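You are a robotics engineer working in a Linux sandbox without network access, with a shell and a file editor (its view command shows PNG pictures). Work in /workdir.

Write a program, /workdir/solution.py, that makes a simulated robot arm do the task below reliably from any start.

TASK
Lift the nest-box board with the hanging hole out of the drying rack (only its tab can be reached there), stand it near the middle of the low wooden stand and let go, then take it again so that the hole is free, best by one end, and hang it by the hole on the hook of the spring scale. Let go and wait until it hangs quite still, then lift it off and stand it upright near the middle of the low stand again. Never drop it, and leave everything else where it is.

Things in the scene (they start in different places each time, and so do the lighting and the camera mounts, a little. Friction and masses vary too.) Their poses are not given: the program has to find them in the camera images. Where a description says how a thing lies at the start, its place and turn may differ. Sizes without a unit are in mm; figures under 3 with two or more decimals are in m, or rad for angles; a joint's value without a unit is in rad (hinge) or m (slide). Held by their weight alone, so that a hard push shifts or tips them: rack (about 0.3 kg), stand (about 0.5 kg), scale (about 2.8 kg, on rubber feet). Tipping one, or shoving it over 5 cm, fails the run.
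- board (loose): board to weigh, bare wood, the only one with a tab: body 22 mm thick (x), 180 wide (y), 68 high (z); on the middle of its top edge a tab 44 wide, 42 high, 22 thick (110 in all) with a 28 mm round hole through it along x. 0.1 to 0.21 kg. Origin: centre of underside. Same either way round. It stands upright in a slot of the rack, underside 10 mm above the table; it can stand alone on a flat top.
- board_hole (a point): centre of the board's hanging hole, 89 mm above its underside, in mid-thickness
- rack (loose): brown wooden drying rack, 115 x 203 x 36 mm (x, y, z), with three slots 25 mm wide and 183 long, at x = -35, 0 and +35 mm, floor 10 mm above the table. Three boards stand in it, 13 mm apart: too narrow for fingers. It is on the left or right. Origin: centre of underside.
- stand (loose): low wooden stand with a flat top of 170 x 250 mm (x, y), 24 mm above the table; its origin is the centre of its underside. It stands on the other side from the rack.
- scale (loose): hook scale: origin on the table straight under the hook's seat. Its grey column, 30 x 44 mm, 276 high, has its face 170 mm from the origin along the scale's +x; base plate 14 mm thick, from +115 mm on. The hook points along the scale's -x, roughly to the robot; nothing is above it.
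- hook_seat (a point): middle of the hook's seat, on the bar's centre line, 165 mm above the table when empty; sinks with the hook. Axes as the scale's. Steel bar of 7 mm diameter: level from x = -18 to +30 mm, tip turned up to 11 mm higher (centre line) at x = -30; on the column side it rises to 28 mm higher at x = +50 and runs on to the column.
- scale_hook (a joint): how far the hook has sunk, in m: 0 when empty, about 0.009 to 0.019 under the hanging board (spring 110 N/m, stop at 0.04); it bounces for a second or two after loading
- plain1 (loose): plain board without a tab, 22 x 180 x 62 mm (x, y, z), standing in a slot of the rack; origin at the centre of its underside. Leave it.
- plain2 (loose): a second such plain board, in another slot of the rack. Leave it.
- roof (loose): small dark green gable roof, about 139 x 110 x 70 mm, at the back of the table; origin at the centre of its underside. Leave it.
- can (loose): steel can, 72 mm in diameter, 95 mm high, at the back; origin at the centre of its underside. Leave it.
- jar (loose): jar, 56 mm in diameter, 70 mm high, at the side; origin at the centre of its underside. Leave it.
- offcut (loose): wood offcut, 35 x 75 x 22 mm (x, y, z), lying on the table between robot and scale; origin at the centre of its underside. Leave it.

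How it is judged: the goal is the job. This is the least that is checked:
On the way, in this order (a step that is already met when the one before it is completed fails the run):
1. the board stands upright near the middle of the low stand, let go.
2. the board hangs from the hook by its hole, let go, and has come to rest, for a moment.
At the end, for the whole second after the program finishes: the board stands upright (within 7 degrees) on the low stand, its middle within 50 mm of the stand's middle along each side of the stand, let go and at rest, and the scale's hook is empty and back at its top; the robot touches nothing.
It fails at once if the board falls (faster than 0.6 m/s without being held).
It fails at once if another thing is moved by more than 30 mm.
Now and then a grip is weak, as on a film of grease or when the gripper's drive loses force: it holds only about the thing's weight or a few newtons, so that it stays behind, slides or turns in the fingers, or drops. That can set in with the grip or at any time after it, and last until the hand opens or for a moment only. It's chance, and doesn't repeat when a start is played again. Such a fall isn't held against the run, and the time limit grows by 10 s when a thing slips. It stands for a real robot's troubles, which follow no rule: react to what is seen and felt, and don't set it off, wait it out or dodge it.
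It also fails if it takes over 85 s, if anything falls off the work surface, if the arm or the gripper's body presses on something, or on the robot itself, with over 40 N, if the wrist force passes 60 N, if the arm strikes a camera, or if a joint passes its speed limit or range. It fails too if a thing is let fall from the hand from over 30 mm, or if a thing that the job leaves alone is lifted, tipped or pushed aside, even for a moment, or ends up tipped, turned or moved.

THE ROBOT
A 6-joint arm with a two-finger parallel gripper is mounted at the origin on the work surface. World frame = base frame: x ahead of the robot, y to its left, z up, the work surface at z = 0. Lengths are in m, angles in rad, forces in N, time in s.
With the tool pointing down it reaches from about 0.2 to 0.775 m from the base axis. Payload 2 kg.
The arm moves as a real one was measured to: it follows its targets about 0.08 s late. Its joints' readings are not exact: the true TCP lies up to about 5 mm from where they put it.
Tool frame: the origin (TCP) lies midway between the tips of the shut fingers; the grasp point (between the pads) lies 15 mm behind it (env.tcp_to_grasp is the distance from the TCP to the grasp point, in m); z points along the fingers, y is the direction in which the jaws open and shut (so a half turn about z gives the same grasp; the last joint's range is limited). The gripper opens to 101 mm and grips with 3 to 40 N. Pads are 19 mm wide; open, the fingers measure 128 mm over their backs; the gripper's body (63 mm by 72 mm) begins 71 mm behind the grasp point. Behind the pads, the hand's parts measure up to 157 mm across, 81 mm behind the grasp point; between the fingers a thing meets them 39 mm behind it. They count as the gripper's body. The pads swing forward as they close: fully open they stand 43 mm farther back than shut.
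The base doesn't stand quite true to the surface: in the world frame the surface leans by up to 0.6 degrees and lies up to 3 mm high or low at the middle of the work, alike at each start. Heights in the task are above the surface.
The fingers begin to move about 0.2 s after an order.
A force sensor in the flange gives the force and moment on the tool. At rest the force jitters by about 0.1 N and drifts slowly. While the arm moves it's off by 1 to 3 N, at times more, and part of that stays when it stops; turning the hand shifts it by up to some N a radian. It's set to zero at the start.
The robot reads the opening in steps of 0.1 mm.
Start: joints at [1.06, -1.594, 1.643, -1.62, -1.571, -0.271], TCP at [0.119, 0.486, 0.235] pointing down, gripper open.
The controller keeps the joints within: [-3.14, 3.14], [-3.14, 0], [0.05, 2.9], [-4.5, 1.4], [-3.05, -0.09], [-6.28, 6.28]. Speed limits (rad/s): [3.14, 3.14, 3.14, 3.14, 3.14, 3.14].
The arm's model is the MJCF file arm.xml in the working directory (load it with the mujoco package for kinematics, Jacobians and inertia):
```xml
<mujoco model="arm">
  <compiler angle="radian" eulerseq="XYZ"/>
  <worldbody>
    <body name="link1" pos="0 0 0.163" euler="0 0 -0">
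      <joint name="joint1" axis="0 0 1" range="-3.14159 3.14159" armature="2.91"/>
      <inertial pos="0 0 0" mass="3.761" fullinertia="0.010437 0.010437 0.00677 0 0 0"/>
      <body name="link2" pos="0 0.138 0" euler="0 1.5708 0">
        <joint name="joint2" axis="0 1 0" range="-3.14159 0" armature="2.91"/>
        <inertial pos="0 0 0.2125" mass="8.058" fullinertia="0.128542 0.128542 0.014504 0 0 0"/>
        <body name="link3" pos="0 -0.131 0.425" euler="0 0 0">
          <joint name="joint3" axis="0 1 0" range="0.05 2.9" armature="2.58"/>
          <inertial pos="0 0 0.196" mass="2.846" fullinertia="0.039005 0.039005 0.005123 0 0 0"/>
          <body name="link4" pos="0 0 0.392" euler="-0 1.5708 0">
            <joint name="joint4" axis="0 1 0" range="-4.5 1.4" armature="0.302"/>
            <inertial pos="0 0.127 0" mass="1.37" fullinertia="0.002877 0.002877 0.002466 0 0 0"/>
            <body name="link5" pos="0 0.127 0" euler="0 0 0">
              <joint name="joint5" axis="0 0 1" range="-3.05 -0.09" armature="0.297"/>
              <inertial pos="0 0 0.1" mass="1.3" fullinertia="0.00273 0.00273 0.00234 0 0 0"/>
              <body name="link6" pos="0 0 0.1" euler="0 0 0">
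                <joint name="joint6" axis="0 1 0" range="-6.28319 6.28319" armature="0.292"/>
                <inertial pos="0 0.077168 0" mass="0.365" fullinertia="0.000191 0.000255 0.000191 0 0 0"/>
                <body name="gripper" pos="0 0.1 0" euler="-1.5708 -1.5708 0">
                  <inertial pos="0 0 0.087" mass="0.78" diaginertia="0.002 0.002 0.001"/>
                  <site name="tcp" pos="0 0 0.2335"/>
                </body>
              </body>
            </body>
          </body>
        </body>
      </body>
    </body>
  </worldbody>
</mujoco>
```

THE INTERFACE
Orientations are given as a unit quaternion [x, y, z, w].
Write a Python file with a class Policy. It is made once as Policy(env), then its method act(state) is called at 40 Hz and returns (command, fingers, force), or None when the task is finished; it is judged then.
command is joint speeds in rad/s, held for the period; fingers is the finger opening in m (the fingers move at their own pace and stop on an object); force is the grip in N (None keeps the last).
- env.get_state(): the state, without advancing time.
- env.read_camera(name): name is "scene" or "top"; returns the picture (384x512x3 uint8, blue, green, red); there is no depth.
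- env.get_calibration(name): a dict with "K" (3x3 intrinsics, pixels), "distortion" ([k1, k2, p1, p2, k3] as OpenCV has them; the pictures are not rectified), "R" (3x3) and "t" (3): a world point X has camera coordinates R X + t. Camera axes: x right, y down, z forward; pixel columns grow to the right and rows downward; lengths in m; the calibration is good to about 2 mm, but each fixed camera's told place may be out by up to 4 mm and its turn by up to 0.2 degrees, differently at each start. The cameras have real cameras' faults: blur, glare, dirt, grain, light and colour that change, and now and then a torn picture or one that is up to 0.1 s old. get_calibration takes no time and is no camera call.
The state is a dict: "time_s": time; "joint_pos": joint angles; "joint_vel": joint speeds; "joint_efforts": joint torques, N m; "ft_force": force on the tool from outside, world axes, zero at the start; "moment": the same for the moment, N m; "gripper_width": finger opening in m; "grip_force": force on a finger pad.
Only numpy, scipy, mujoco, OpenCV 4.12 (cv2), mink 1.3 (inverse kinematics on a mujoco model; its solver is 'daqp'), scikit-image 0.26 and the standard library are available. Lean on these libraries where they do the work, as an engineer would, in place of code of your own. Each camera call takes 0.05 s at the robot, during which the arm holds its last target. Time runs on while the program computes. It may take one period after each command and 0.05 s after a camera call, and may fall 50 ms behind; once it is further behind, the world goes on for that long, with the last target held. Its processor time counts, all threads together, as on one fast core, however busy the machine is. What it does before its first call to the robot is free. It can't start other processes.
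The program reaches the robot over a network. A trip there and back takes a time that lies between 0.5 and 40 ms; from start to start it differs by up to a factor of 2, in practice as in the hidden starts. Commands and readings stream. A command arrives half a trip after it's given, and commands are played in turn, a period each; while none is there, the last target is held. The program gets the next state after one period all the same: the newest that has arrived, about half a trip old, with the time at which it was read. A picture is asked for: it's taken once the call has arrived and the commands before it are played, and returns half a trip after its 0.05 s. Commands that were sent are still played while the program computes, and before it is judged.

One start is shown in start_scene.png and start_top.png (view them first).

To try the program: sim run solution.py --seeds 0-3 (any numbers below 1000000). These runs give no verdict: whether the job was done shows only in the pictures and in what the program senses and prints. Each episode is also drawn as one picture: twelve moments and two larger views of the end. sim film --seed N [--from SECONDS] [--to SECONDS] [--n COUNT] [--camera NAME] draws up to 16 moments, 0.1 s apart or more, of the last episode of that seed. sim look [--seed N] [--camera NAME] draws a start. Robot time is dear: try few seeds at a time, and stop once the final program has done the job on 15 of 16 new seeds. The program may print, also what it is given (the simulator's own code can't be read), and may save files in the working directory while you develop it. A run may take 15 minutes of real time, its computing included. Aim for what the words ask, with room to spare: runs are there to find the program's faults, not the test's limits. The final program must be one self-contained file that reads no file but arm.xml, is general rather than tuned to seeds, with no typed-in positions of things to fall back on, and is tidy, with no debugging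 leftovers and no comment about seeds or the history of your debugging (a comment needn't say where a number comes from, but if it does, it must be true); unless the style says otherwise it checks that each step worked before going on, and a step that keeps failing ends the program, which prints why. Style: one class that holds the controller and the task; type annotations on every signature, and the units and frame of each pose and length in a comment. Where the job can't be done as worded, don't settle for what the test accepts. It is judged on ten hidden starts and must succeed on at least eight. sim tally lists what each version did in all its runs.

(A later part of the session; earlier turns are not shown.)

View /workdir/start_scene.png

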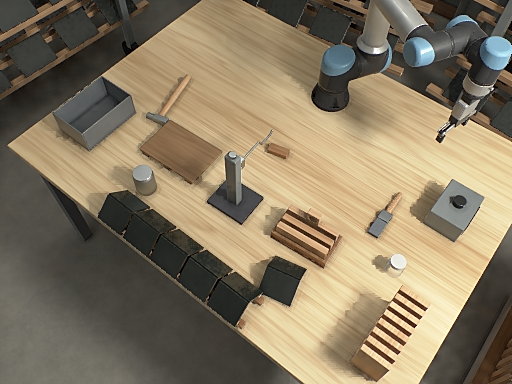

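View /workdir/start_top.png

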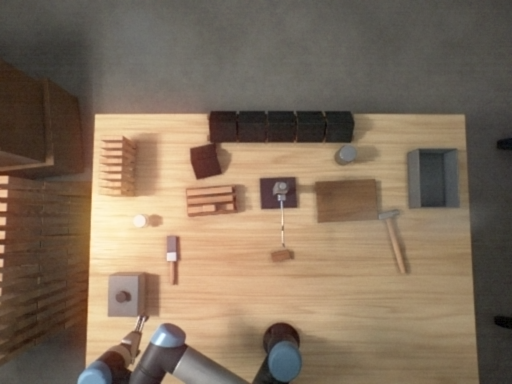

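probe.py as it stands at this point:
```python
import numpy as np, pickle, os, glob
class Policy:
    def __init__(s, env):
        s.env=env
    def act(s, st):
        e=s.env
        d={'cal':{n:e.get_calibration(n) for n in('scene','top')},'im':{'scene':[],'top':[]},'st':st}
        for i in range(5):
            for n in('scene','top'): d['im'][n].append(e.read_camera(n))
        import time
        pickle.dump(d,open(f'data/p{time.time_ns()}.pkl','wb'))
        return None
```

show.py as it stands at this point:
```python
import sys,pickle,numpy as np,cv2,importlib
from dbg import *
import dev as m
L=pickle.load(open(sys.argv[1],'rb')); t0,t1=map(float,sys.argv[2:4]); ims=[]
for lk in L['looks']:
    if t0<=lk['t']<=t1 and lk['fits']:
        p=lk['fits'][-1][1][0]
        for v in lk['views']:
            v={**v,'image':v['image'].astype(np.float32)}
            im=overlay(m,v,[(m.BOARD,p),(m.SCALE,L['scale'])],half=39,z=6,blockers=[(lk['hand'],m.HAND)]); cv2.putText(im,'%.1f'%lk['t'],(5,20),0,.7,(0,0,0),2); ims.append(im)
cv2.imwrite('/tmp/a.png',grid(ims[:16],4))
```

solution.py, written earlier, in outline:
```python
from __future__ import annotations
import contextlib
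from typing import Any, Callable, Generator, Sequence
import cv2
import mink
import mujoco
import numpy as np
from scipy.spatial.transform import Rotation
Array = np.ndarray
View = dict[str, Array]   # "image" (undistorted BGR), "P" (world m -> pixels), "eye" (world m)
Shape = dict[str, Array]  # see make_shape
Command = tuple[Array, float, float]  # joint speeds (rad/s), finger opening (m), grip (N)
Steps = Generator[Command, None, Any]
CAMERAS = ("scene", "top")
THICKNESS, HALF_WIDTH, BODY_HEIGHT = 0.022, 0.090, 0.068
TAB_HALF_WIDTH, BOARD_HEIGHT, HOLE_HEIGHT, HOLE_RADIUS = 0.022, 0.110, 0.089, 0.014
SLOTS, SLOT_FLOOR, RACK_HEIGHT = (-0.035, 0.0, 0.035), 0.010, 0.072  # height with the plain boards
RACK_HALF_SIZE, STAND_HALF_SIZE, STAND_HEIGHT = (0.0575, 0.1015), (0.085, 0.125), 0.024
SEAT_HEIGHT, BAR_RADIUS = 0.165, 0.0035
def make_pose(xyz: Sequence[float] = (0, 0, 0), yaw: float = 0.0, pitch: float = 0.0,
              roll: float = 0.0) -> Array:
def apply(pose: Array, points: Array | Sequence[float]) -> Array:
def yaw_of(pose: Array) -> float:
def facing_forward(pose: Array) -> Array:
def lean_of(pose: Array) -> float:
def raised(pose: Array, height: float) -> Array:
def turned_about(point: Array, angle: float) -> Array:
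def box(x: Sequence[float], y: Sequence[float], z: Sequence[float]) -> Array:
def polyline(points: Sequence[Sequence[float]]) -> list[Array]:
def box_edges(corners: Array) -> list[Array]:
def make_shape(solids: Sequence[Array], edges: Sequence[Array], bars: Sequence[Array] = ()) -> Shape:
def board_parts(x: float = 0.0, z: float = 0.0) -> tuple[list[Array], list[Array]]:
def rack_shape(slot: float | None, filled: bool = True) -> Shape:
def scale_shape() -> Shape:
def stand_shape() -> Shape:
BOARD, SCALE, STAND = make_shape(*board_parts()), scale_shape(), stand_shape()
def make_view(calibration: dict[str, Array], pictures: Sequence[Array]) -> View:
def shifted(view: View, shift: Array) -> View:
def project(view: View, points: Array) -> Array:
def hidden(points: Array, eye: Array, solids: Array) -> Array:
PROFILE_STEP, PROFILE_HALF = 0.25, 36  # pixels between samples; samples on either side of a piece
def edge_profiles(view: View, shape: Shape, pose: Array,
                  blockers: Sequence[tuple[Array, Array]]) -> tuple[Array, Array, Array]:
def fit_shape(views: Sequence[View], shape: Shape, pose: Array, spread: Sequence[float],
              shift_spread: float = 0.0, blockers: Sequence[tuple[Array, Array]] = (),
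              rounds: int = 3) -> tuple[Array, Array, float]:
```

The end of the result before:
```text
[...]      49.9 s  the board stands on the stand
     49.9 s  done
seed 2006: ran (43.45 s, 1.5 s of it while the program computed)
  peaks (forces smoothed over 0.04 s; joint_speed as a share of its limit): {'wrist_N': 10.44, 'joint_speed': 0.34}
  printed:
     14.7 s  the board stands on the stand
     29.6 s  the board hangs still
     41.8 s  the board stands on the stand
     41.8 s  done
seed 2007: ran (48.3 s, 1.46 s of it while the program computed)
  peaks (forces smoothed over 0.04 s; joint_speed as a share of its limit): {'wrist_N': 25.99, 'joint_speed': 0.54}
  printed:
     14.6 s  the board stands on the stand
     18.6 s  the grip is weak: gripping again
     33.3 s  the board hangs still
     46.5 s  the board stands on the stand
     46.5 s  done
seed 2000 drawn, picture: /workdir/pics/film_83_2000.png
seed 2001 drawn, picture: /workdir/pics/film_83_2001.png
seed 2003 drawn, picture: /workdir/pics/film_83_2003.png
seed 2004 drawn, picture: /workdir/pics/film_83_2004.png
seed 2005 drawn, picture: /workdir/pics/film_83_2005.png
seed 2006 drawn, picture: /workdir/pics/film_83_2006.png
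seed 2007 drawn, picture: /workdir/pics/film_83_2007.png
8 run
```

```bash
cd /workdir; sim film --seed 2001 --from 35 --to 48 --n 16; mv data/r*.pkl old/; sim run probe.py --seeds 2002 | tail -1; sim run dev.py --seeds 2001,2007; ls -t data/p*.pkl | head -1
```

```text
picture: /workdir/pics/part_2_2001.png
1 run
seed 2001: ran (86.74 s, 4.52 s of it while the program computed)
  peaks (forces smoothed over 0.04 s; joint_speed as a share of its limit): {'wrist_N': 47.44, 'joint_speed': 0.65}
  printed:
      7.0 s  DBG closed [-0.  -0.1 -0. ] w 0.0212 f 34.6
     12.6 s  DBG held q 1.00 slip q 1.02 slide [-0.9 -6.9  0.1] turn -0.0
     14.4 s  DBG lower felt True z 0.0289
     14.4 s  DBG slope 0.0088
     15.7 s  DBG standing q 0.88 [-1.6 -0.8  2.3] lean 0.8
     15.7 s  the board stands on the stand
     19.2 s  DBG closed [ 0. -0. -0.] w 0.0212 f 34.7
     20.8 s  DBG held q 1.21 slip q 1.23 slide [-2.1  0.1  0.9] turn -0.1
     22.9 s  DBG suspect
     23.9 s  DBG held q 1.21 slip q 1.23 slide [2.5 3.9 0.6] turn 0.1
     25.8 s  DBG held q 0.94 slip q 0.95 slide [-0.2  0.3  1.2] turn 0.1
     29.3 s  DBG held q 0.89 slip q 0.90 slide [ 0.  -0.1  1.1] turn 0.0
     30.9 s  DBG sway 0.006
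     31.8 s  DBG sway 0.011
     32.9 s  DBG hanging q 0.48 [  2.9   3.6 -23.3] lean 1.5
     32.9 s  the board hangs still
     35.9 s  DBG closed [ 0.   0.2 -0. ] w 0.0212 f 34.2
     37.6 s  DBG held q 0.44 slip q 0.86 slide [-1.1 -2.2 21.7] turn -9.3
     37.6 s  setback: the board slipped in the fingers
     40.0 s  DBG held q 0.83 slip q 0.85 slide [ 0.2 -1.3  0.9] turn 0.1
     43.6 s  DBG standing q 0.19 [-0.2  7.5 -0.2] lean 0.3
     45.9 s  DBG find 0.84 [[0.925, -0.358, 0.125, 0.481], [0.356, 0.934, 0.039, -0.097], [-0.13, 0.009, 0.991, 0.067]]
     45.9 s  found the board (hook)
     47.0 s  DBG hanging q 0.36 [-34.5   1.5 -29.2] lean 0.4
     47.0 s  setback: the board isn't seen hanging on the hook
     48.6 s  DBG find 0.72 [[0.08, 0.282, 0.956, 0.506], [0.024, -0.959, 0.281, -0.224], [0.997, 0.0, -0.083, 0.071]]
     48.6 s  found the board (loose)
     55.5 s  DBG ground 1.3
     57.5 s  DBG closed [  0.   -2.1 -15.5] w 0.0211 f 33.3
     57.5 s  setback: the fingers missed the board
     61.8 s  DBG rack 0.61 0.86
     61.8 s  DBG find 0.69 [[0.942, -0.332, 0.047, 0.458], [0.332, 0.943, 0.023, -0.124], [-0.052, -0.006, 0.999, 0.014]]
     61.8 s  found the board (loose)
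     65.1 s  setback: the fingers met something on the way down
     68.0 s  DBG find 0.78 [[0.991, -0.136, 0.016, 0.51], [0.136, 0.991, 0.01, -0.105], [-0.017, -0.007, 1.0, 0.055]]
     68.0 s  found the board (hook)
     69.2 s  DBG hanging q 1.01 [ -6.1 -10.1 -22.4] lean 1.2
     73.3 s  DBG closed [-0.  0. -0.] w 0.0212 f 35.4
     75.0 s  DBG held q 0.82 slip q 0.90 slide [0.8 5.5 0.1] turn 0.3
     76.3 s  DBG held q 0.83 slip q 0.87 slide [-0.1  0.9  0.2] turn 0.3
     81.9 s  DBG held q 1.23 slip q 1.31 slide [-1.3 -4.5  0.5] turn 0.2
     83.5 s  DBG lower felt True z 0.0303
    data/r1799227543101781383.pkl
     84.9 s  DBG standing q 1.00 [-1.8  0.5  2.5] lean 0.6
     84.9 s  the board stands on the stand
     84.9 s  done
    data/r1799227544829140831.pkl
seed 2007: ran (46.88 s, 1.41 s of it while the program computed)
  peaks (forces smoothed over 0.04 s; joint_speed as a share of its limit): {'wrist_N': 10.78, 'joint_speed': 0.54}
  printed:
      7.0 s  DBG closed [-0.   0.8 -0. ] w 0.0211 f 34.8
     12.8 s  DBG held q 0.89 slip q 0.92 slide [-1.9 -7.1  0.5] turn 0.1
     14.6 s  DBG lower felt True z 0.0286
     14.6 s  DBG slope 0.0085
     15.9 s  DBG standing q 1.02 [-0.9 -0.4  1.6] lean 0.1
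     15.9 s  the board stands on the stand
     19.4 s  DBG closed [ 0. -0. -0.] w 0.0212 f 34.7
     21.1 s  DBG held q 1.14 slip q 1.16 slide [-1.2 -0.1  1.3] turn 0.0
     24.2 s  DBG held q 0.68 slip q 0.68 slide [0.8 2.3 0.2] turn 0.2
     27.8 s  DBG held q 0.70 slip q 0.71 slide [-0.2 -0.7  0.8] turn 0.1
     29.8 s  DBG sway 0.015
     30.8 s  DBG sway 0.008
     31.9 s  DBG hanging q 0.83 [  3.1   0.1 -23.4] lean 0.9
     31.9 s  the board hangs still
     34.9 s  DBG closed [ 0.   0.1 -0. ] w 0.0212 f 35.5
     36.6 s  DBG held q 0.66 slip q 0.67 slide [-0.5 -0.2  0.5] turn 0.0
     41.6 s  DBG held q 1.07 slip q 1.11 slide [-1.  -2.   0.3] turn -0.0
     43.8 s  DBG lower felt True z 0.0240
     45.1 s  DBG standing q 1.12 [2.  1.3 2.9] lean 0.3
     45.1 s  the board stands on the stand
     45.1 s  done
    data/r1799227506655581286.pkl
seed 2001 drawn, picture: /workdir/pics/film_86_2001.png
seed 2007 drawn, picture: /workdir/pics/film_86_2007.png
2 run
data/p1799227469243265366.pkl
```

```bash
cd /workdir; python show.py data/r1799227544829140831.pkl 25 47.5; python plot.py data/r1799227544829140831.pkl 25 48; python - <<'E'
import solution as m, numpy as np, cv2, pickle
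np.set_printoptions(precision=2,suppress=True,linewidth=200)
d=pickle.load(open('data/p1799227469243265366.pkl','rb')); views=[m.make_view(d['cal'][n],d['im'][n]) for n in m.CAMERAS]
orig=m.search_plan
def sp(*a):
    r=orig(*a); print([(round(s,2),p[:2,3]) for s,p in r]); return r
m.search_plan=sp; o=m.locate_fixtures(views); print({k:(p[:2,3],round(q,2)) for k,(p,s,q) in o.items()})
cv2.imwrite('/tmp/b.png',cv2.resize(np.hstack([v['image'] for v in views]).astype(np.uint8),None,fx=1.7,fy=1.7))
E
```

View /tmp/a.png

View /tmp/plot.png

View /tmp/b.png

```text
[(0.79, array([ 0.73, -0.09])), (0.72, array([0.73, 0.27])), (0.57, array([0.15, 0.63])), (0.56, array([ 0.73, -0.34])), (0.52, array([0.21, 0.62]))]
[(0.49, array([ 0.54, -0.2 ])), (0.24, array([0.23, 0.08])), (0.21, array([ 0.48, -0.18]))]
[(0.47, array([ 0.54, -0.21])), (0.41, array([0.52, 0.07])), (0.33, array([ 0.51, -0.29]))]
{'scale': (array([ 0.55, -0.06]), 1.35), 'stand': (array([0.52, 0.06]), 0.28), 'rack': (array([ 0.54, -0.21]), 0.78), 'board': (array([ 0.54, -0.21]), 0.78)}
```

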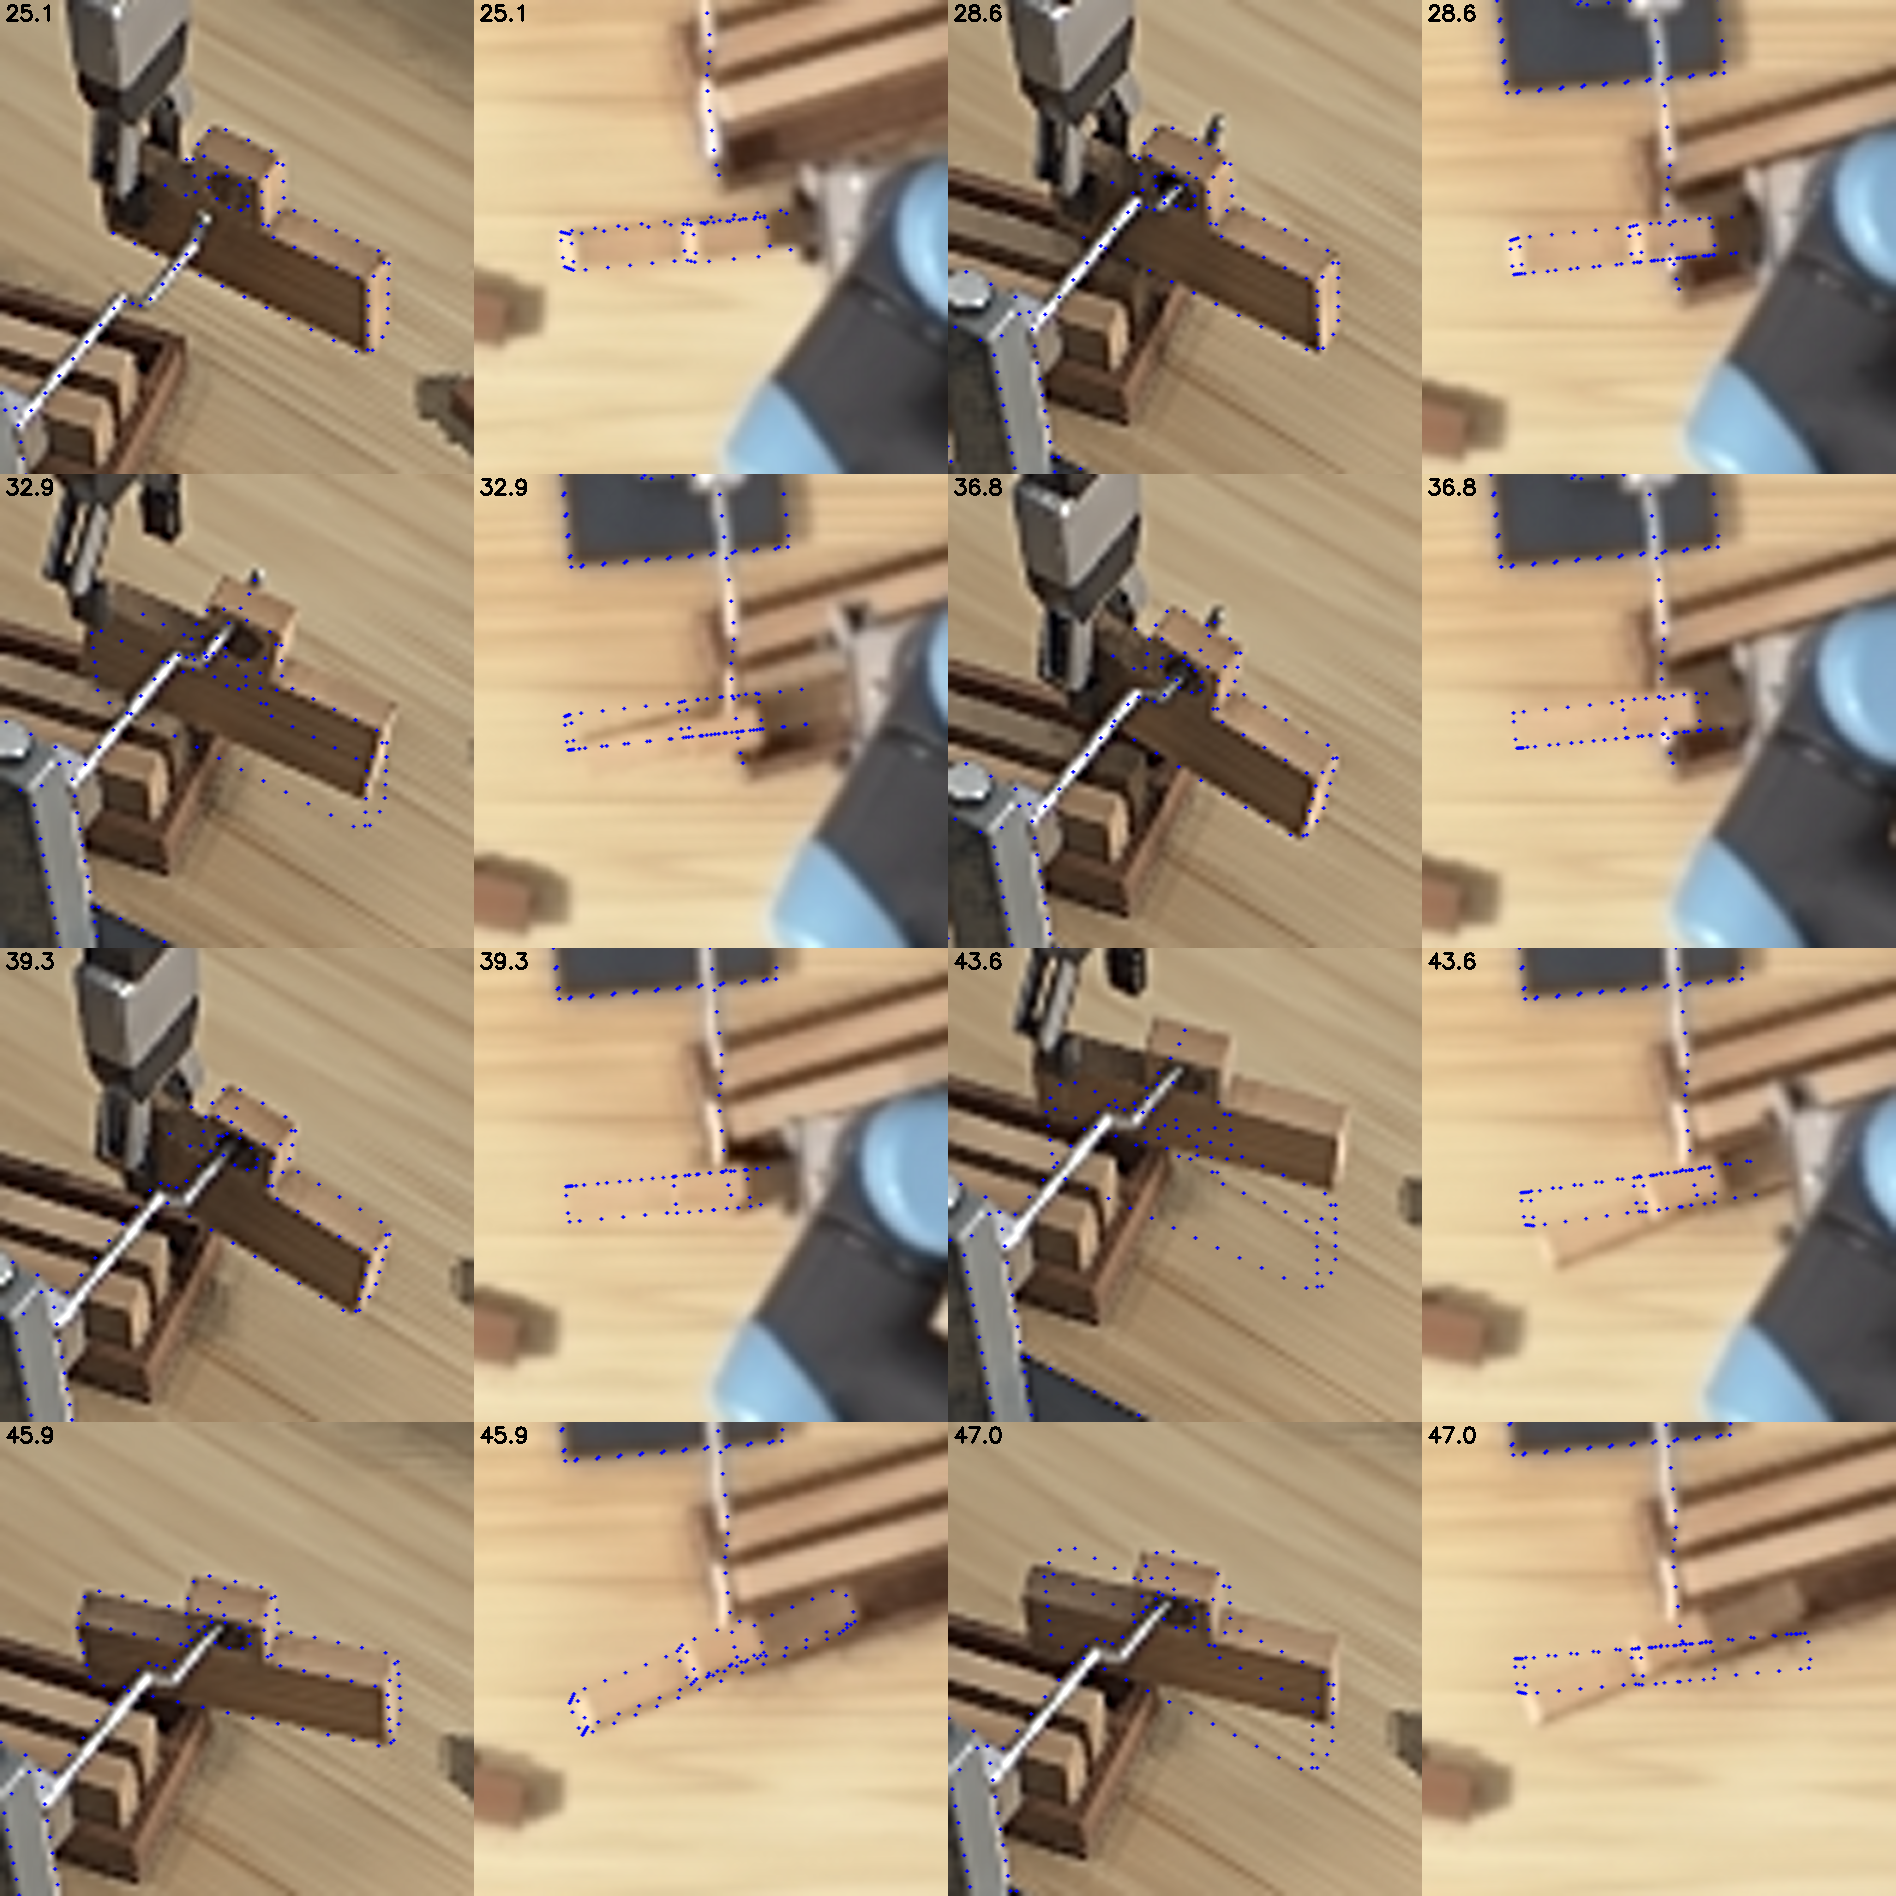

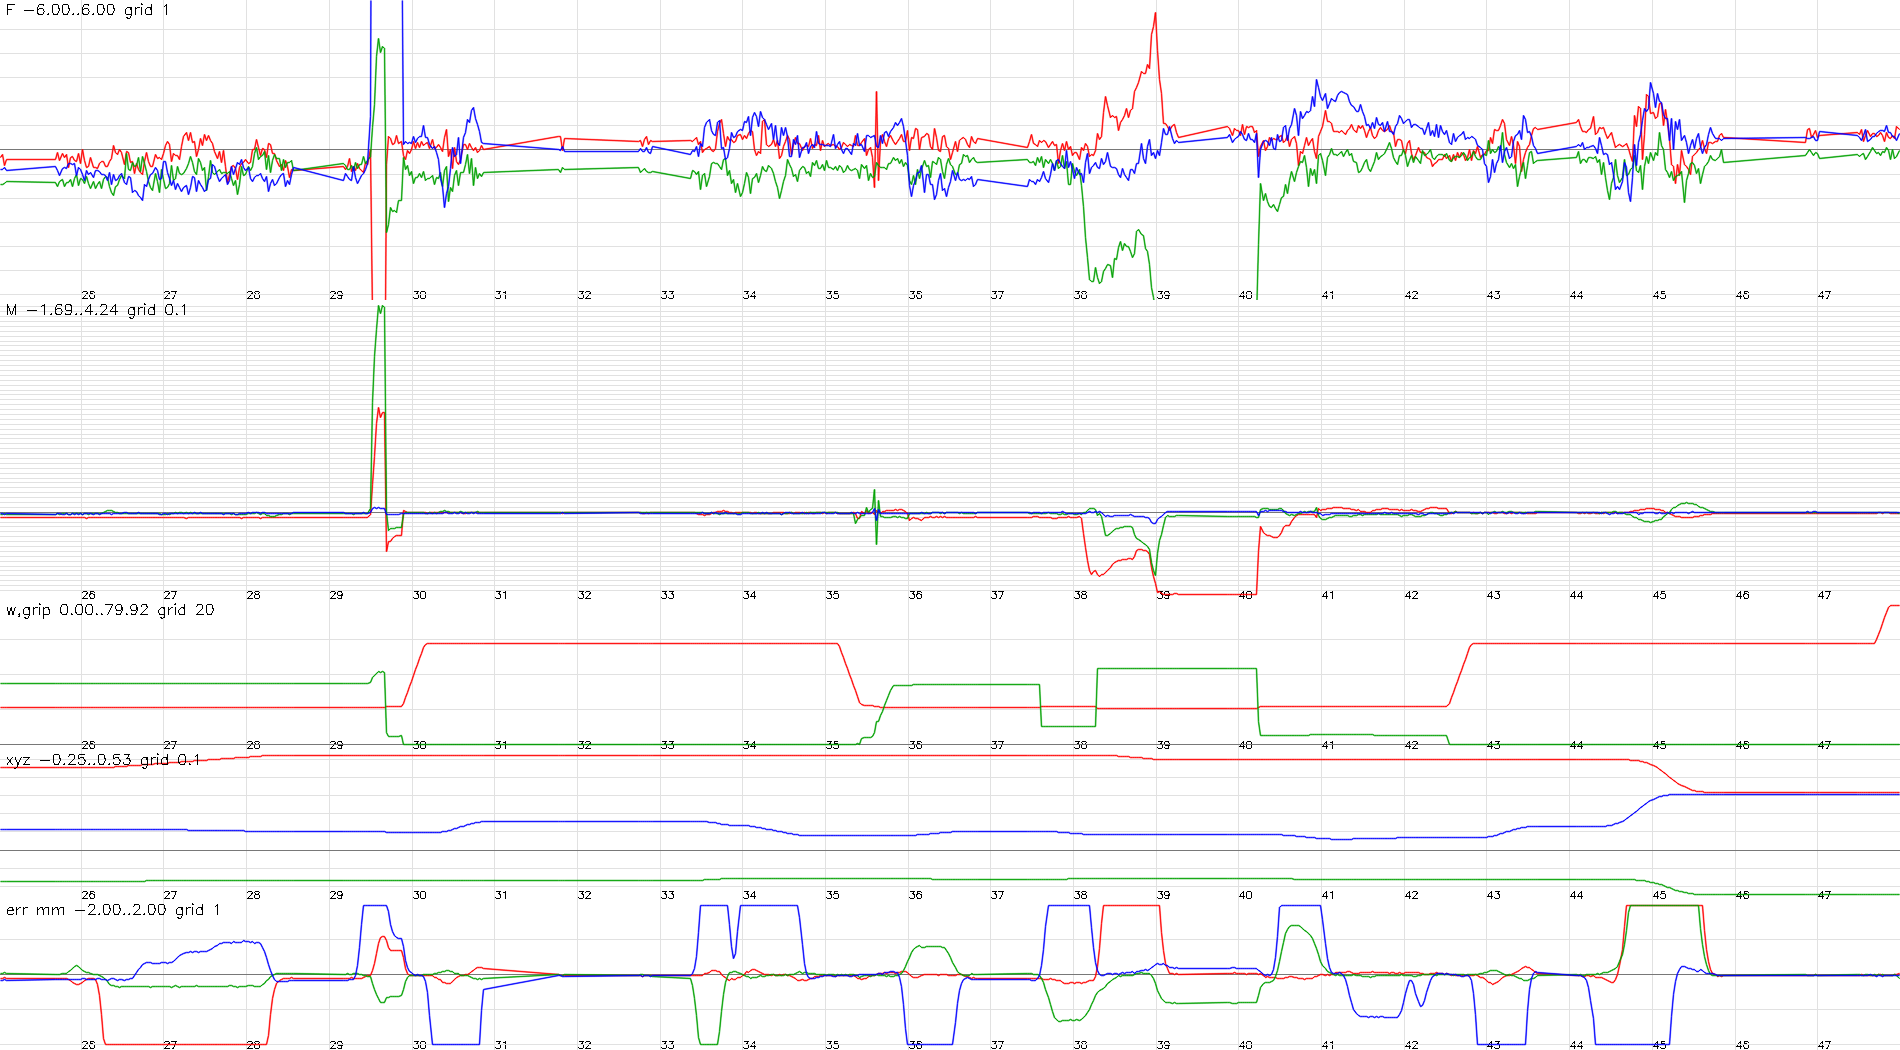

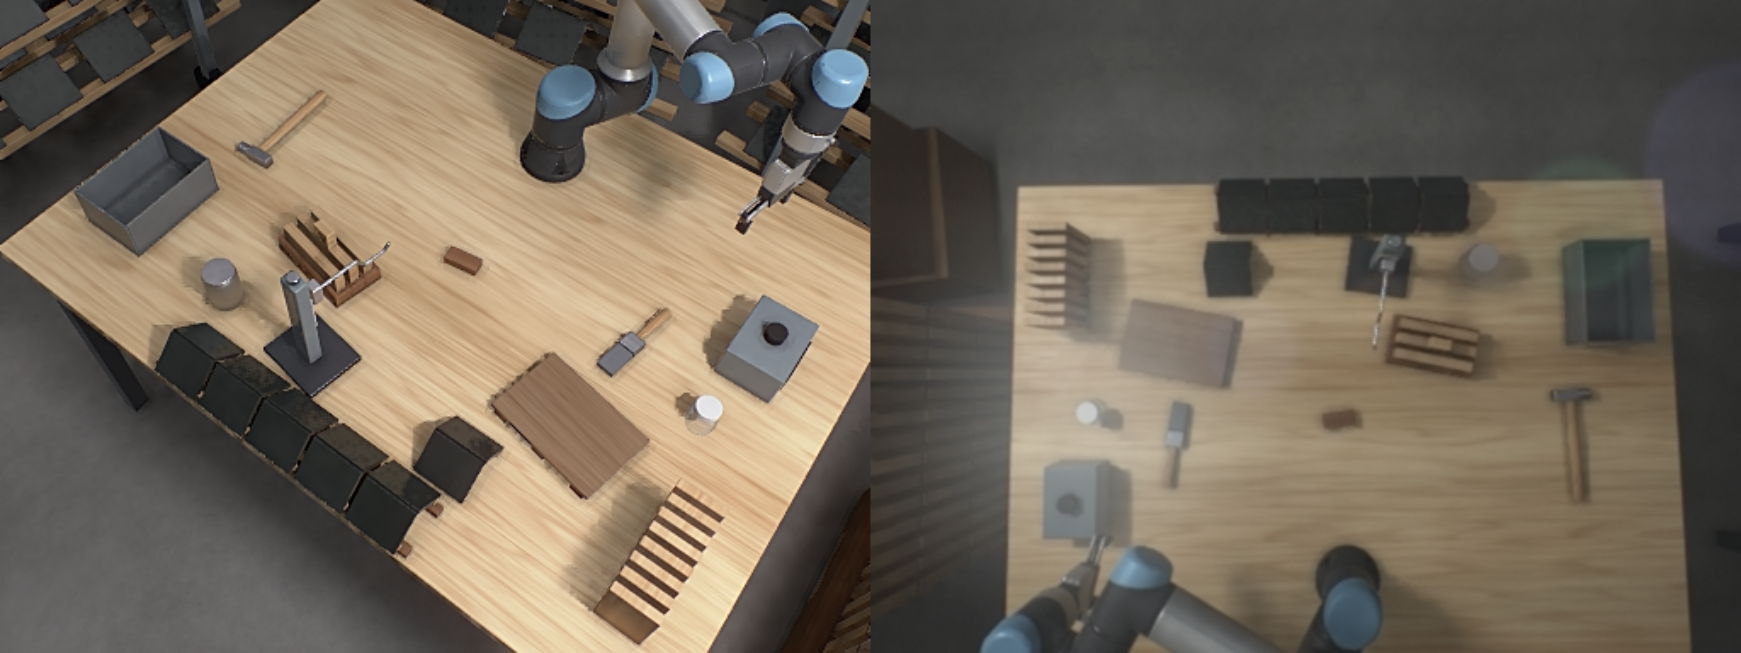

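```bash
cd /workdir && cat vis.py
```

```bash
cd /workdir && head -c 28000 ctl.py
```

```bash
cd /workdir && tail -c +28001 ctl.py; cat t9.py; cat wrap.py; cat probe.py
```

```text
"""Weigh a nest-box board: out of its rack, onto the stand, onto the scale's hook and back.

Things are found by matching plan-view templates and then fitting their edges in both cameras.
Heights come from touch. The hole is lined up with the hook by seeing both in the same pictures.
Grip force, wrist load and the cameras watch for slips; a board that has slipped or fallen is
put down, found and taken again.

Lengths are in m, angles in rad, forces in N. A pose is a 4x4 matrix.
"""
from __future__ import annotations

import contextlib
from typing import Any, Callable, Generator, Sequence

import cv2
import mink
import mujoco
import numpy as np
from scipy.spatial.transform import Rotation

Array = np.ndarray
View = dict[str, Array]   # "image" (undistorted BGR), "P" (world m -> pixels), "eye" (world m)
Shape = dict[str, Array]  # see make_shape
Command = tuple[Array, float, float]  # joint speeds (rad/s), finger opening (m), grip (N)
Steps = Generator[Command, None, Any]

CAMERAS = ("scene", "top")

# Sizes in m, each in the frame of its own thing.
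THICKNESS, HALF_WIDTH, BODY_HEIGHT = 0.022, 0.090, 0.068
TAB_HALF_WIDTH, BOARD_HEIGHT, HOLE_HEIGHT, HOLE_RADIUS = 0.022, 0.110, 0.089, 0.014
SLOTS, SLOT_FLOOR, RACK_HEIGHT = (-0.035, 0.0, 0.035), 0.010, 0.072  # height with the plain boards
RACK_HALF_SIZE, STAND_HALF_SIZE, STAND_HEIGHT = (0.0575, 0.1015), (0.085, 0.125), 0.024
SEAT_HEIGHT, BAR_RADIUS = 0.165, 0.0035


# ---------------------------------------------------------------------- poses

def make_pose(xyz: Sequence[float] = (0, 0, 0), yaw: float = 0.0, pitch: float = 0.0,
              roll: float = 0.0) -> Array:
    """4x4 pose from a position (m) and z-y-x angles (rad), in the parent's frame."""
    pose = np.eye(4)
    pose[:3, :3] = Rotation.from_euler("ZYX", [yaw, pitch, roll]).as_matrix()
    pose[:3, 3] = xyz
    return pose


def apply(pose: Array, points: Array | Sequence[float]) -> Array:
    """Points (m) from the pose's own frame into its parent's frame."""
    return np.asarray(points) @ pose[:3, :3].T + pose[:3, 3]


def yaw_of(pose: Array) -> float:
    """Heading (rad) of the pose's x axis in its parent's frame."""
    return float(np.arctan2(pose[1, 0], pose[0, 0]))


def facing_forward(pose: Array) -> Array:
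    """The board's world pose, half turned if need be so that its x points ahead (or up, if it lies flat)."""
    x_axis = pose[:3, 0]
    return pose if x_axis[2 if abs(x_axis[2]) > 0.7 else 0] >= 0 else pose @ make_pose(yaw=np.pi)


def lean_of(pose: Array) -> float:
    """Angle (rad) between the pose's z axis and the world's."""
    return float(np.arccos(np.clip(pose[2, 2], -1, 1)))


def raised(pose: Array, height: float) -> Array:
    """The world pose, `height` m higher."""
    return make_pose((0, 0, height)) @ pose


def turned_about(point: Array, angle: float) -> Array:
    """A turn by `angle` (rad) about the x direction through `point` (m), in the point's frame."""
    return make_pose(point, roll=angle) @ make_pose(-point)


# ---------------------------------------------------------------------- what the things look like

def box(x: Sequence[float], y: Sequence[float], z: Sequence[float]) -> Array:
    """Lowest and highest corner (m) of an axis-aligned box, from its three ranges."""
    return np.array([x, y, z], float).T


def polyline(points: Sequence[Sequence[float]]) -> list[Array]:
    """Segments (m) joining consecutive points."""
    return [np.array(pair, float) for pair in zip(points[:-1], points[1:])]


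def box_edges(corners: Array) -> list[Array]:
    """The twelve edges (m) of a box."""
    (x0, y0, z0), (x1, y1, z1) = corners
    ring = [(x0, y0), (x1, y0), (x1, y1), (x0, y1), (x0, y0)]
    return (polyline([(*p, z0) for p in ring]) + polyline([(*p, z1) for p in ring])
            + [np.array([(*p, z0), (*p, z1)]) for p in ring[:4]])


def make_shape(solids: Sequence[Array], edges: Sequence[Array], bars: Sequence[Array] = ()) -> Shape:
    """A thing's look, in m in its own frame: boxes that hide, and edges and thin bars cut into pieces."""
    pieces, is_bar = [], []
    for index, (start, end) in enumerate([*edges, *bars]):
        count = int(np.ceil(np.linalg.norm(end - start) / 0.015))
        pieces += polyline(np.linspace(start, end, count + 1))
        is_bar += [index >= len(edges)] * count
    return {"solids": np.array(solids), "pieces": np.array(pieces), "is_bar": np.array(is_bar)}


def board_parts(x: float = 0.0, z: float = 0.0) -> tuple[list[Array], list[Array]]:
    """Solids and edges (m) of the board, with its origin at (x, 0, z)."""
    faces = (x - THICKNESS / 2, x + THICKNESS / 2)
    half = [(HALF_WIDTH, 0), (HALF_WIDTH, BODY_HEIGHT), (TAB_HALF_WIDTH, BODY_HEIGHT),
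            (TAB_HALF_WIDTH, BOARD_HEIGHT)]
    outline = half + [(-y, h) for y, h in reversed(half)]
    hole = [(HOLE_RADIUS * np.cos(a), HOLE_HEIGHT + HOLE_RADIUS * np.sin(a))
            for a in np.linspace(0, 2 * np.pi, 10, endpoint=False)]
    edges = [np.array([(face, y, z + h) for face in faces]) for y, h in outline]
    for face in faces:
        for loop in (outline, hole):
            edges += polyline([(face, y, z + h) for y, h in loop + loop[:1]])
    return [box(faces, (-HALF_WIDTH, HALF_WIDTH), (z, z + BODY_HEIGHT)),
            box(faces, (-TAB_HALF_WIDTH, TAB_HALF_WIDTH), (z + BODY_HEIGHT, z + BOARD_HEIGHT))], edges


def rack_shape(slot: float | None, filled: bool = True) -> Shape:
    """The rack with plain boards in all slots but that at x = slot (m, rack frame): empty, or with the board."""
    solids = [box(*np.outer(RACK_HALF_SIZE, (-1, 1)), (0, 0.036))]
    solids += [box((x - THICKNESS / 2, x + THICKNESS / 2), (-HALF_WIDTH, HALF_WIDTH), (SLOT_FLOOR, RACK_HEIGHT))
               for x in SLOTS if x != slot]
    edges = [edge for solid in solids for edge in box_edges(solid)]
    if slot is not None and filled:
        more_solids, more_edges = board_parts(slot, SLOT_FLOOR)
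        solids, edges = solids + more_solids, edges + more_edges
    return make_shape(solids, edges)


def scale_shape() -> Shape:
    """Base plate, column without its knob (both measured in pictures) and empty hook."""
    plate = box((0.115, 0.245), (-0.075, 0.075), (0.002, 0.014))
    column = box((0.170, 0.200), (-0.022, 0.022), (0.014, 0.262))
    hook = [(x, 0, SEAT_HEIGHT + z)
            for x, z in ((-0.030, 0.011), (-0.018, 0), (0.030, 0), (0.050, 0.028), (0.140, 0.028))]
    return make_shape([plate, column], box_edges(plate) + box_edges(column), polyline(hook))


def stand_shape() -> Shape:
    """The stand's top; its feet are hardly seen."""
    top = box(*np.outer(STAND_HALF_SIZE, (-1, 1)), (0.012, STAND_HEIGHT))
    return make_shape([top], box_edges(top)[4:8])


BOARD, SCALE, STAND = make_shape(*board_parts()), scale_shape(), stand_shape()


# ---------------------------------------------------------------------- fitting shapes to pictures

def make_view(calibration: dict[str, Array], pictures: Sequence[Array]) -> View:
    """One undistorted view from a burst; the median drops grain and torn pictures."""
    image = np.median(np.stack(pictures), axis=0).astype(np.float32)
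    K, R, t = calibration["K"], calibration["R"], calibration["t"]
    maps = cv2.initUndistortRectifyMap(K, calibration["distortion"], None, K, image.shape[1::-1], cv2.CV_32FC1)
    image = cv2.remap(image, *maps, cv2.INTER_CUBIC, borderMode=cv2.BORDER_REPLICATE).clip(0, 255)
    return {"image": image, "P": K @ np.c_[R, t], "eye": -R.T @ t}


def shifted(view: View, shift: Array) -> View:
    """The view with everything projected `shift` pixels further."""
    return {**view, "P": np.array([[1, 0, shift[0]], [0, 1, shift[1]], [0, 0, 1]]) @ view["P"]}


def project(view: View, points: Array) -> Array:
    """Pixels of points given in m in the world frame."""
    scaled = points @ view["P"][:, :3].T + view["P"][:, 3]
    return scaled[..., :2] / scaled[..., 2:]


def hidden(points: Array, eye: Array, solids: Array) -> Array:
    """Which points a box hides from the eye (all in m, in one frame)."""
    inner = solids + np.array([[0.0003], [-0.0003]])
    reach = (inner[None] - points[:, None, None]) / (eye - points + 1e-12)[:, None, None]
    enter, leave = reach.min(axis=2).max(axis=2), reach.max(axis=2).min(axis=2)
    return ((enter < leave) & (leave > 0)).any(axis=1)


PROFILE_STEP, PROFILE_HALF = 0.25, 36  # pixels between samples; samples on either side of a piece


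def edge_profiles(view: View, shape: Shape, pose: Array,
                  blockers: Sequence[tuple[Array, Array]]) -> tuple[Array, Array, Array]:
    """Edge strength across each visible piece of a shape at `pose` (world frame).

    Also returns each piece's image normal, and the pixels it moves along that normal
    per m and rad of motion in the shape's own frame.
    """
    middles = shape["pieces"].mean(axis=1)
    seen = ~hidden(middles, apply(np.linalg.inv(pose), view["eye"]), shape["solids"])
    for frame, solids in blockers:
        inverse = np.linalg.inv(frame)
        seen &= ~hidden(apply(inverse @ pose, middles), apply(inverse, view["eye"]), solids)
    ends = project(view, apply(pose, shape["pieces"]))
    length = np.linalg.norm(ends[:, 1] - ends[:, 0], axis=1)
    seen &= length > 0.7
    if not seen.any():
        return np.zeros((0, 2 * PROFILE_HALF + 1)), np.zeros((0, 2)), np.zeros((0, 6))
    middles, ends, length, is_bar = middles[seen], ends[seen], length[seen], shape["is_bar"][seen]
    along = ends[:, 1] - ends[:, 0]
    normal = along[:, ::-1] * [1, -1] / length[:, None]

    margin = 10
    across = np.arange(-PROFILE_HALF - margin, PROFILE_HALF + margin + 1) * PROFILE_STEP
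    stations = ends[:, None, 0] + np.array([0.125, 0.375, 0.625, 0.875])[:, None] * along[:, None]
    grid = (stations[:, :, None] + across[:, None] * normal[:, None, None]).astype(np.float32)
    colours = cv2.remap(view["image"], grid.reshape(-1, len(across), 2), None, cv2.INTER_CUBIC,
                        borderMode=cv2.BORDER_REPLICATE).reshape(len(ends), 4, -1, 3).mean(axis=1)
    step = np.roll(colours, -3, axis=1) - np.roll(colours, 3, axis=1)
    grey = step.mean(axis=2, keepdims=True)
    step = np.linalg.norm(grey + 2.0 * (step - grey), axis=2)
    # Steel may shine or look black, but it is always less yellow than the wood behind it.
    yellow = colours @ np.float32([-2, 1, 1])
    dip = (np.roll(yellow, -margin, axis=1) + np.roll(yellow, margin, axis=1)) / 2 - yellow
    contrast = np.where(is_bar[:, None], dip.clip(min=0), step)[:, margin:-margin]
    weight = np.minimum(length / 3.0, 1.0) * np.where(is_bar, 3.0, 1.0)
    strength = weight[:, None] * np.log1p(contrast / 12.0)

    motions = [np.broadcast_to(axis, middles.shape) for axis in np.eye(3)]
    motions += [np.cross(axis, middles) for axis in np.eye(3)]
    here = project(view, apply(pose, middles))
    jacobian = [((project(view, apply(pose, middles + 1e-4 * motion)) - here) * normal).sum(axis=1) / 1e-4
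                for motion in motions]
    return strength, normal, np.array(jacobian).T


def fit_shape(views: Sequence[View], shape: Shape, pose: Array, spread: Sequence[float],
              shift_spread: float = 0.0, blockers: Sequence[tuple[Array, Array]] = (),
              rounds: int = 3) -> tuple[Array, Array, float]:
    """Move a shape from `pose` (world frame) until its edges lie on those in the views.

    spread: how far it is expected to be off, x y z in m and turns in rad, in its own frame.
    shift_spread: the same for each camera's calibration, in pixels.
    blockers: (world pose, boxes) of other things that may hide it.
    Returns the pose, the cameras' pixel shifts and the edge strength gained per piece.
    """
    rng = np.random.default_rng(0)
    sigma = np.r_[spread, np.full(2 * len(views), shift_spread)]
    total = np.zeros(len(sigma))  # the correction so far, in units of sigma
    start, shifts, quality = pose, np.zeros((len(views), 2)), 0.0
    for done in range(rounds):
        strengths, rows = [], []
        for index, view in enumerate(views):
            strength, normal, jacobian = edge_profiles(shifted(view, shifts[index]), shape, pose, blockers)
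            row = np.zeros((len(normal), len(sigma)))
            row[:, :6], row[:, 6 + 2 * index:8 + 2 * index] = jacobian, normal
            strengths.append(strength)
            rows.append(row)
        strength = np.vstack(strengths)
        if len(strength) < 8:
            return pose, shifts, 0.0
        strength = (strength - np.median(strength, axis=1, keepdims=True)).astype(np.float32)
        slope = (np.vstack(rows) * sigma / PROFILE_STEP).astype(np.float32).T
        centre = np.arange(len(strength)) * strength.shape[1] + PROFILE_HALF

        # Cross-entropy search on the linearised motion: edge strength has many local peaks.
        mean, root = np.zeros(len(sigma)), np.eye(len(sigma)) * (0.25 if done else 1.0)
        for _ in range(7):
            trials = (mean + rng.standard_normal((300 if done else 700, len(sigma))) @ root.T).astype(np.float32)
            offsets = np.rint(trials @ slope).clip(-PROFILE_HALF, PROFILE_HALF).astype(np.intp)
            gain = strength.take(offsets + centre).sum(axis=1)
            best = np.argsort(0.5 * ((trials + total) ** 2).sum(axis=1) - gain)[:25]
            root = np.linalg.cholesky(1.3 * np.cov(trials[best].T) + 1e-5 * np.eye(len(sigma)))
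            mean = trials[best].mean(axis=0)
        total += mean
        quality = float(gain[best].mean() / len(strength))
        x, y, z, roll, pitch, yaw = (total * sigma)[:6]
        pose, shifts = start @ make_pose((x, y, z), yaw, pitch, roll), (total * sigma)[6:].reshape(-1, 2)
    return pose, shifts, quality


# ---------------------------------------------------------------------- finding things at the start

CELL = 0.005  # m per pixel of a plan view
SEARCH_CENTRE, SEARCH_CELLS = (0.55, 0.0), 270  # the square searched, over the arm's reach: m, world; cells


def plan_view(view: View, image: Array, frame: Array, cells: int) -> Array:
    """The image laid on the x-y plane of `frame` (world pose): rows along x, columns along y."""
    corner = -CELL * (cells - 1) / 2
    to_plane = np.array([[0, CELL, corner], [CELL, 0, corner], [0, 0, 0], [0, 0, 1]])
    return cv2.warpPerspective(image, view["P"] @ frame @ to_plane, (cells, cells),
                               flags=cv2.INTER_LINEAR | cv2.WARP_INVERSE_MAP, borderMode=cv2.BORDER_REPLICATE)


def make_template(patches: Sequence[tuple[float, float, float, float]]) -> Array:
    """Plan-view template painted from rectangles (x centre, x size, y size in m; value), first at the back."""
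    fine = 5
    x, y = ((np.arange(cells * fine) + 0.5 - cells * fine / 2) * CELL / fine
            for cells in (int(size / CELL) | 1 for size in patches[0][1:3]))
    canvas = np.zeros((len(x), len(y)), np.float32)
    for centre, depth, width, value in patches:
        canvas[np.ix_(abs(x - centre) < depth / 2, abs(y) < width / 2)] = value
    return cv2.resize(canvas, None, fx=1 / fine, fy=1 / fine, interpolation=cv2.INTER_AREA)


def search_plan(views: Sequence[View], features: Sequence[Array], template: Array, height: float,
                yaws: Array, count: int) -> list[tuple[float, Array]]:
    """World poses, on the table, of the best matches of a template that lies `height` m above it."""
    pad = [(size // 2, size // 2) for size in template.shape]
    span = (np.arange(SEARCH_CELLS) - (SEARCH_CELLS - 1) / 2) * CELL
    # A faint chequer puts a floor under the variance, so that bare table can't match well.
    floor = (np.indices((SEARCH_CELLS, SEARCH_CELLS)).sum(axis=0) % 2 * 0.08).astype(np.float32)
    found = []
    for yaw in yaws:
        frame = make_pose((*SEARCH_CENTRE, height), yaw)
        score = sum(cv2.dilate(cv2.matchTemplate(plan_view(view, feature, frame, SEARCH_CELLS) + floor,
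                                                 template, cv2.TM_CCOEFF_NORMED), np.ones((2, 2)))
                    for view, feature in zip(views, features))
        score = np.pad(score, pad)
        peaks = np.argwhere((score == cv2.dilate(score, np.ones((11, 11)))) & (score > 0.3))
        places = apply(frame, np.c_[span[peaks] - CELL / 2, np.zeros(len(peaks))])
        found += [(score[tuple(peak)], place[:2], yaw) for peak, place in zip(peaks, places)
                  if place[0] > 0.15 and np.hypot(*place[:2]) < 0.9]
    matches: list[tuple[float, Array]] = []
    for score, place, yaw in sorted(found, key=lambda match: -match[0]):
        if len(matches) < count and all(np.linalg.norm(place - other[:2, 3]) > 0.05 for _, other in matches):
            matches.append((float(score) / len(views), make_pose((*place, 0), yaw)))
    return matches


ON_TABLE = (0.006, 0.006, 0, 0, 0, 0.05)  # spread of a plan-view match, m and rad
NEARLY = (0.003, 0.003, 0, 0, 0, 0.02)  # the same for a pose that has been fitted before
CAMERA_ERROR = 1.0  # pixels


def locate_fixtures(views: Sequence[View]) -> dict[str, tuple[Array, Array, float]]:
    """fit_shape's result for the scale, the stand, the rack and the board in it."""
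    yaws = np.radians(np.arange(-48, 49, 6))
    blue, green, red = zip(*(cv2.split(np.log(view["image"] + 15)) for view in views))

    def best(shape: Shape, matches: list[tuple[float, Array]], offsets: Sequence[float]) -> tuple[Array, Array, float]:
        """The best fit at the matches, each moved by the offsets (m) along its own x."""
        fits = [(score, fit_shape(views, shape, pose @ make_pose((x, 0, 0)), ON_TABLE, CAMERA_ERROR, rounds=2))
                for score, pose in matches for x in offsets]
        if not fits:
            return np.eye(4), np.zeros((len(views), 2)), 0.0
        return max(fits, key=lambda entry: entry[0] * entry[1][2])[1]

    grey_plate = make_template([(0, 0.165, 0.185, 1), (0, 0.130, 0.150, 0)])
    red_top = make_template([(0, 0.210, 0.290, 0), (0, 0.170, 0.250, 1)])
    stripes = make_template([(0, 0.135, 0.220, 1), (0, 0.115, 0.200, 0)] + [(x, THICKNESS, 0.180, 1) for x in SLOTS])
    scale = best(SCALE, search_plan(views, [r - 0.7 * b for r, b in zip(red, blue)], grey_plate, 0.014, yaws, 5),
                 [-0.180])
    # A match of the stripes may be one slot off.
    rack = best(rack_shape(None), search_plan(views, green, stripes, 0.073, yaws, 3), SLOTS)
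    fits = {slot: fit_shape(views, rack_shape(slot), rack[0], NEARLY, CAMERA_ERROR) for slot in SLOTS}
    slot = max(fits, key=lambda x: fits[x][2])
    rack = fits[slot]
    # The stand is a little redder than the table, which fills the middle of each picture.
    redness = [5 * np.maximum(r - g, np.median((r - g)[100:-100, 130:-130])) for r, g in zip(red, green)]
    matches = search_plan(views, redness, red_top, STAND_HEIGHT, yaws, 3)
    stand = best(STAND, [match for match in matches if match[1][1, 3] * rack[0][1, 3] < 0], [0])  # on the other side
    # The scale leans with the table; its pose is kept level, but true at the seat.
    leaning, *rest = fit_shape(views, SCALE, scale[0], (0.003, 0.003, 0, 0.008, 0.008, 0.02), CAMERA_ERROR)
    scale = (make_pose((*apply(leaning, (0, 0, SEAT_HEIGHT))[:2], 0), yaw_of(leaning)), *rest)
    return {"scale": scale, "stand": stand, "rack": rack,
            "board": (rack[0] @ make_pose((slot, 0, SLOT_FLOOR)), *rack[1:])}
```

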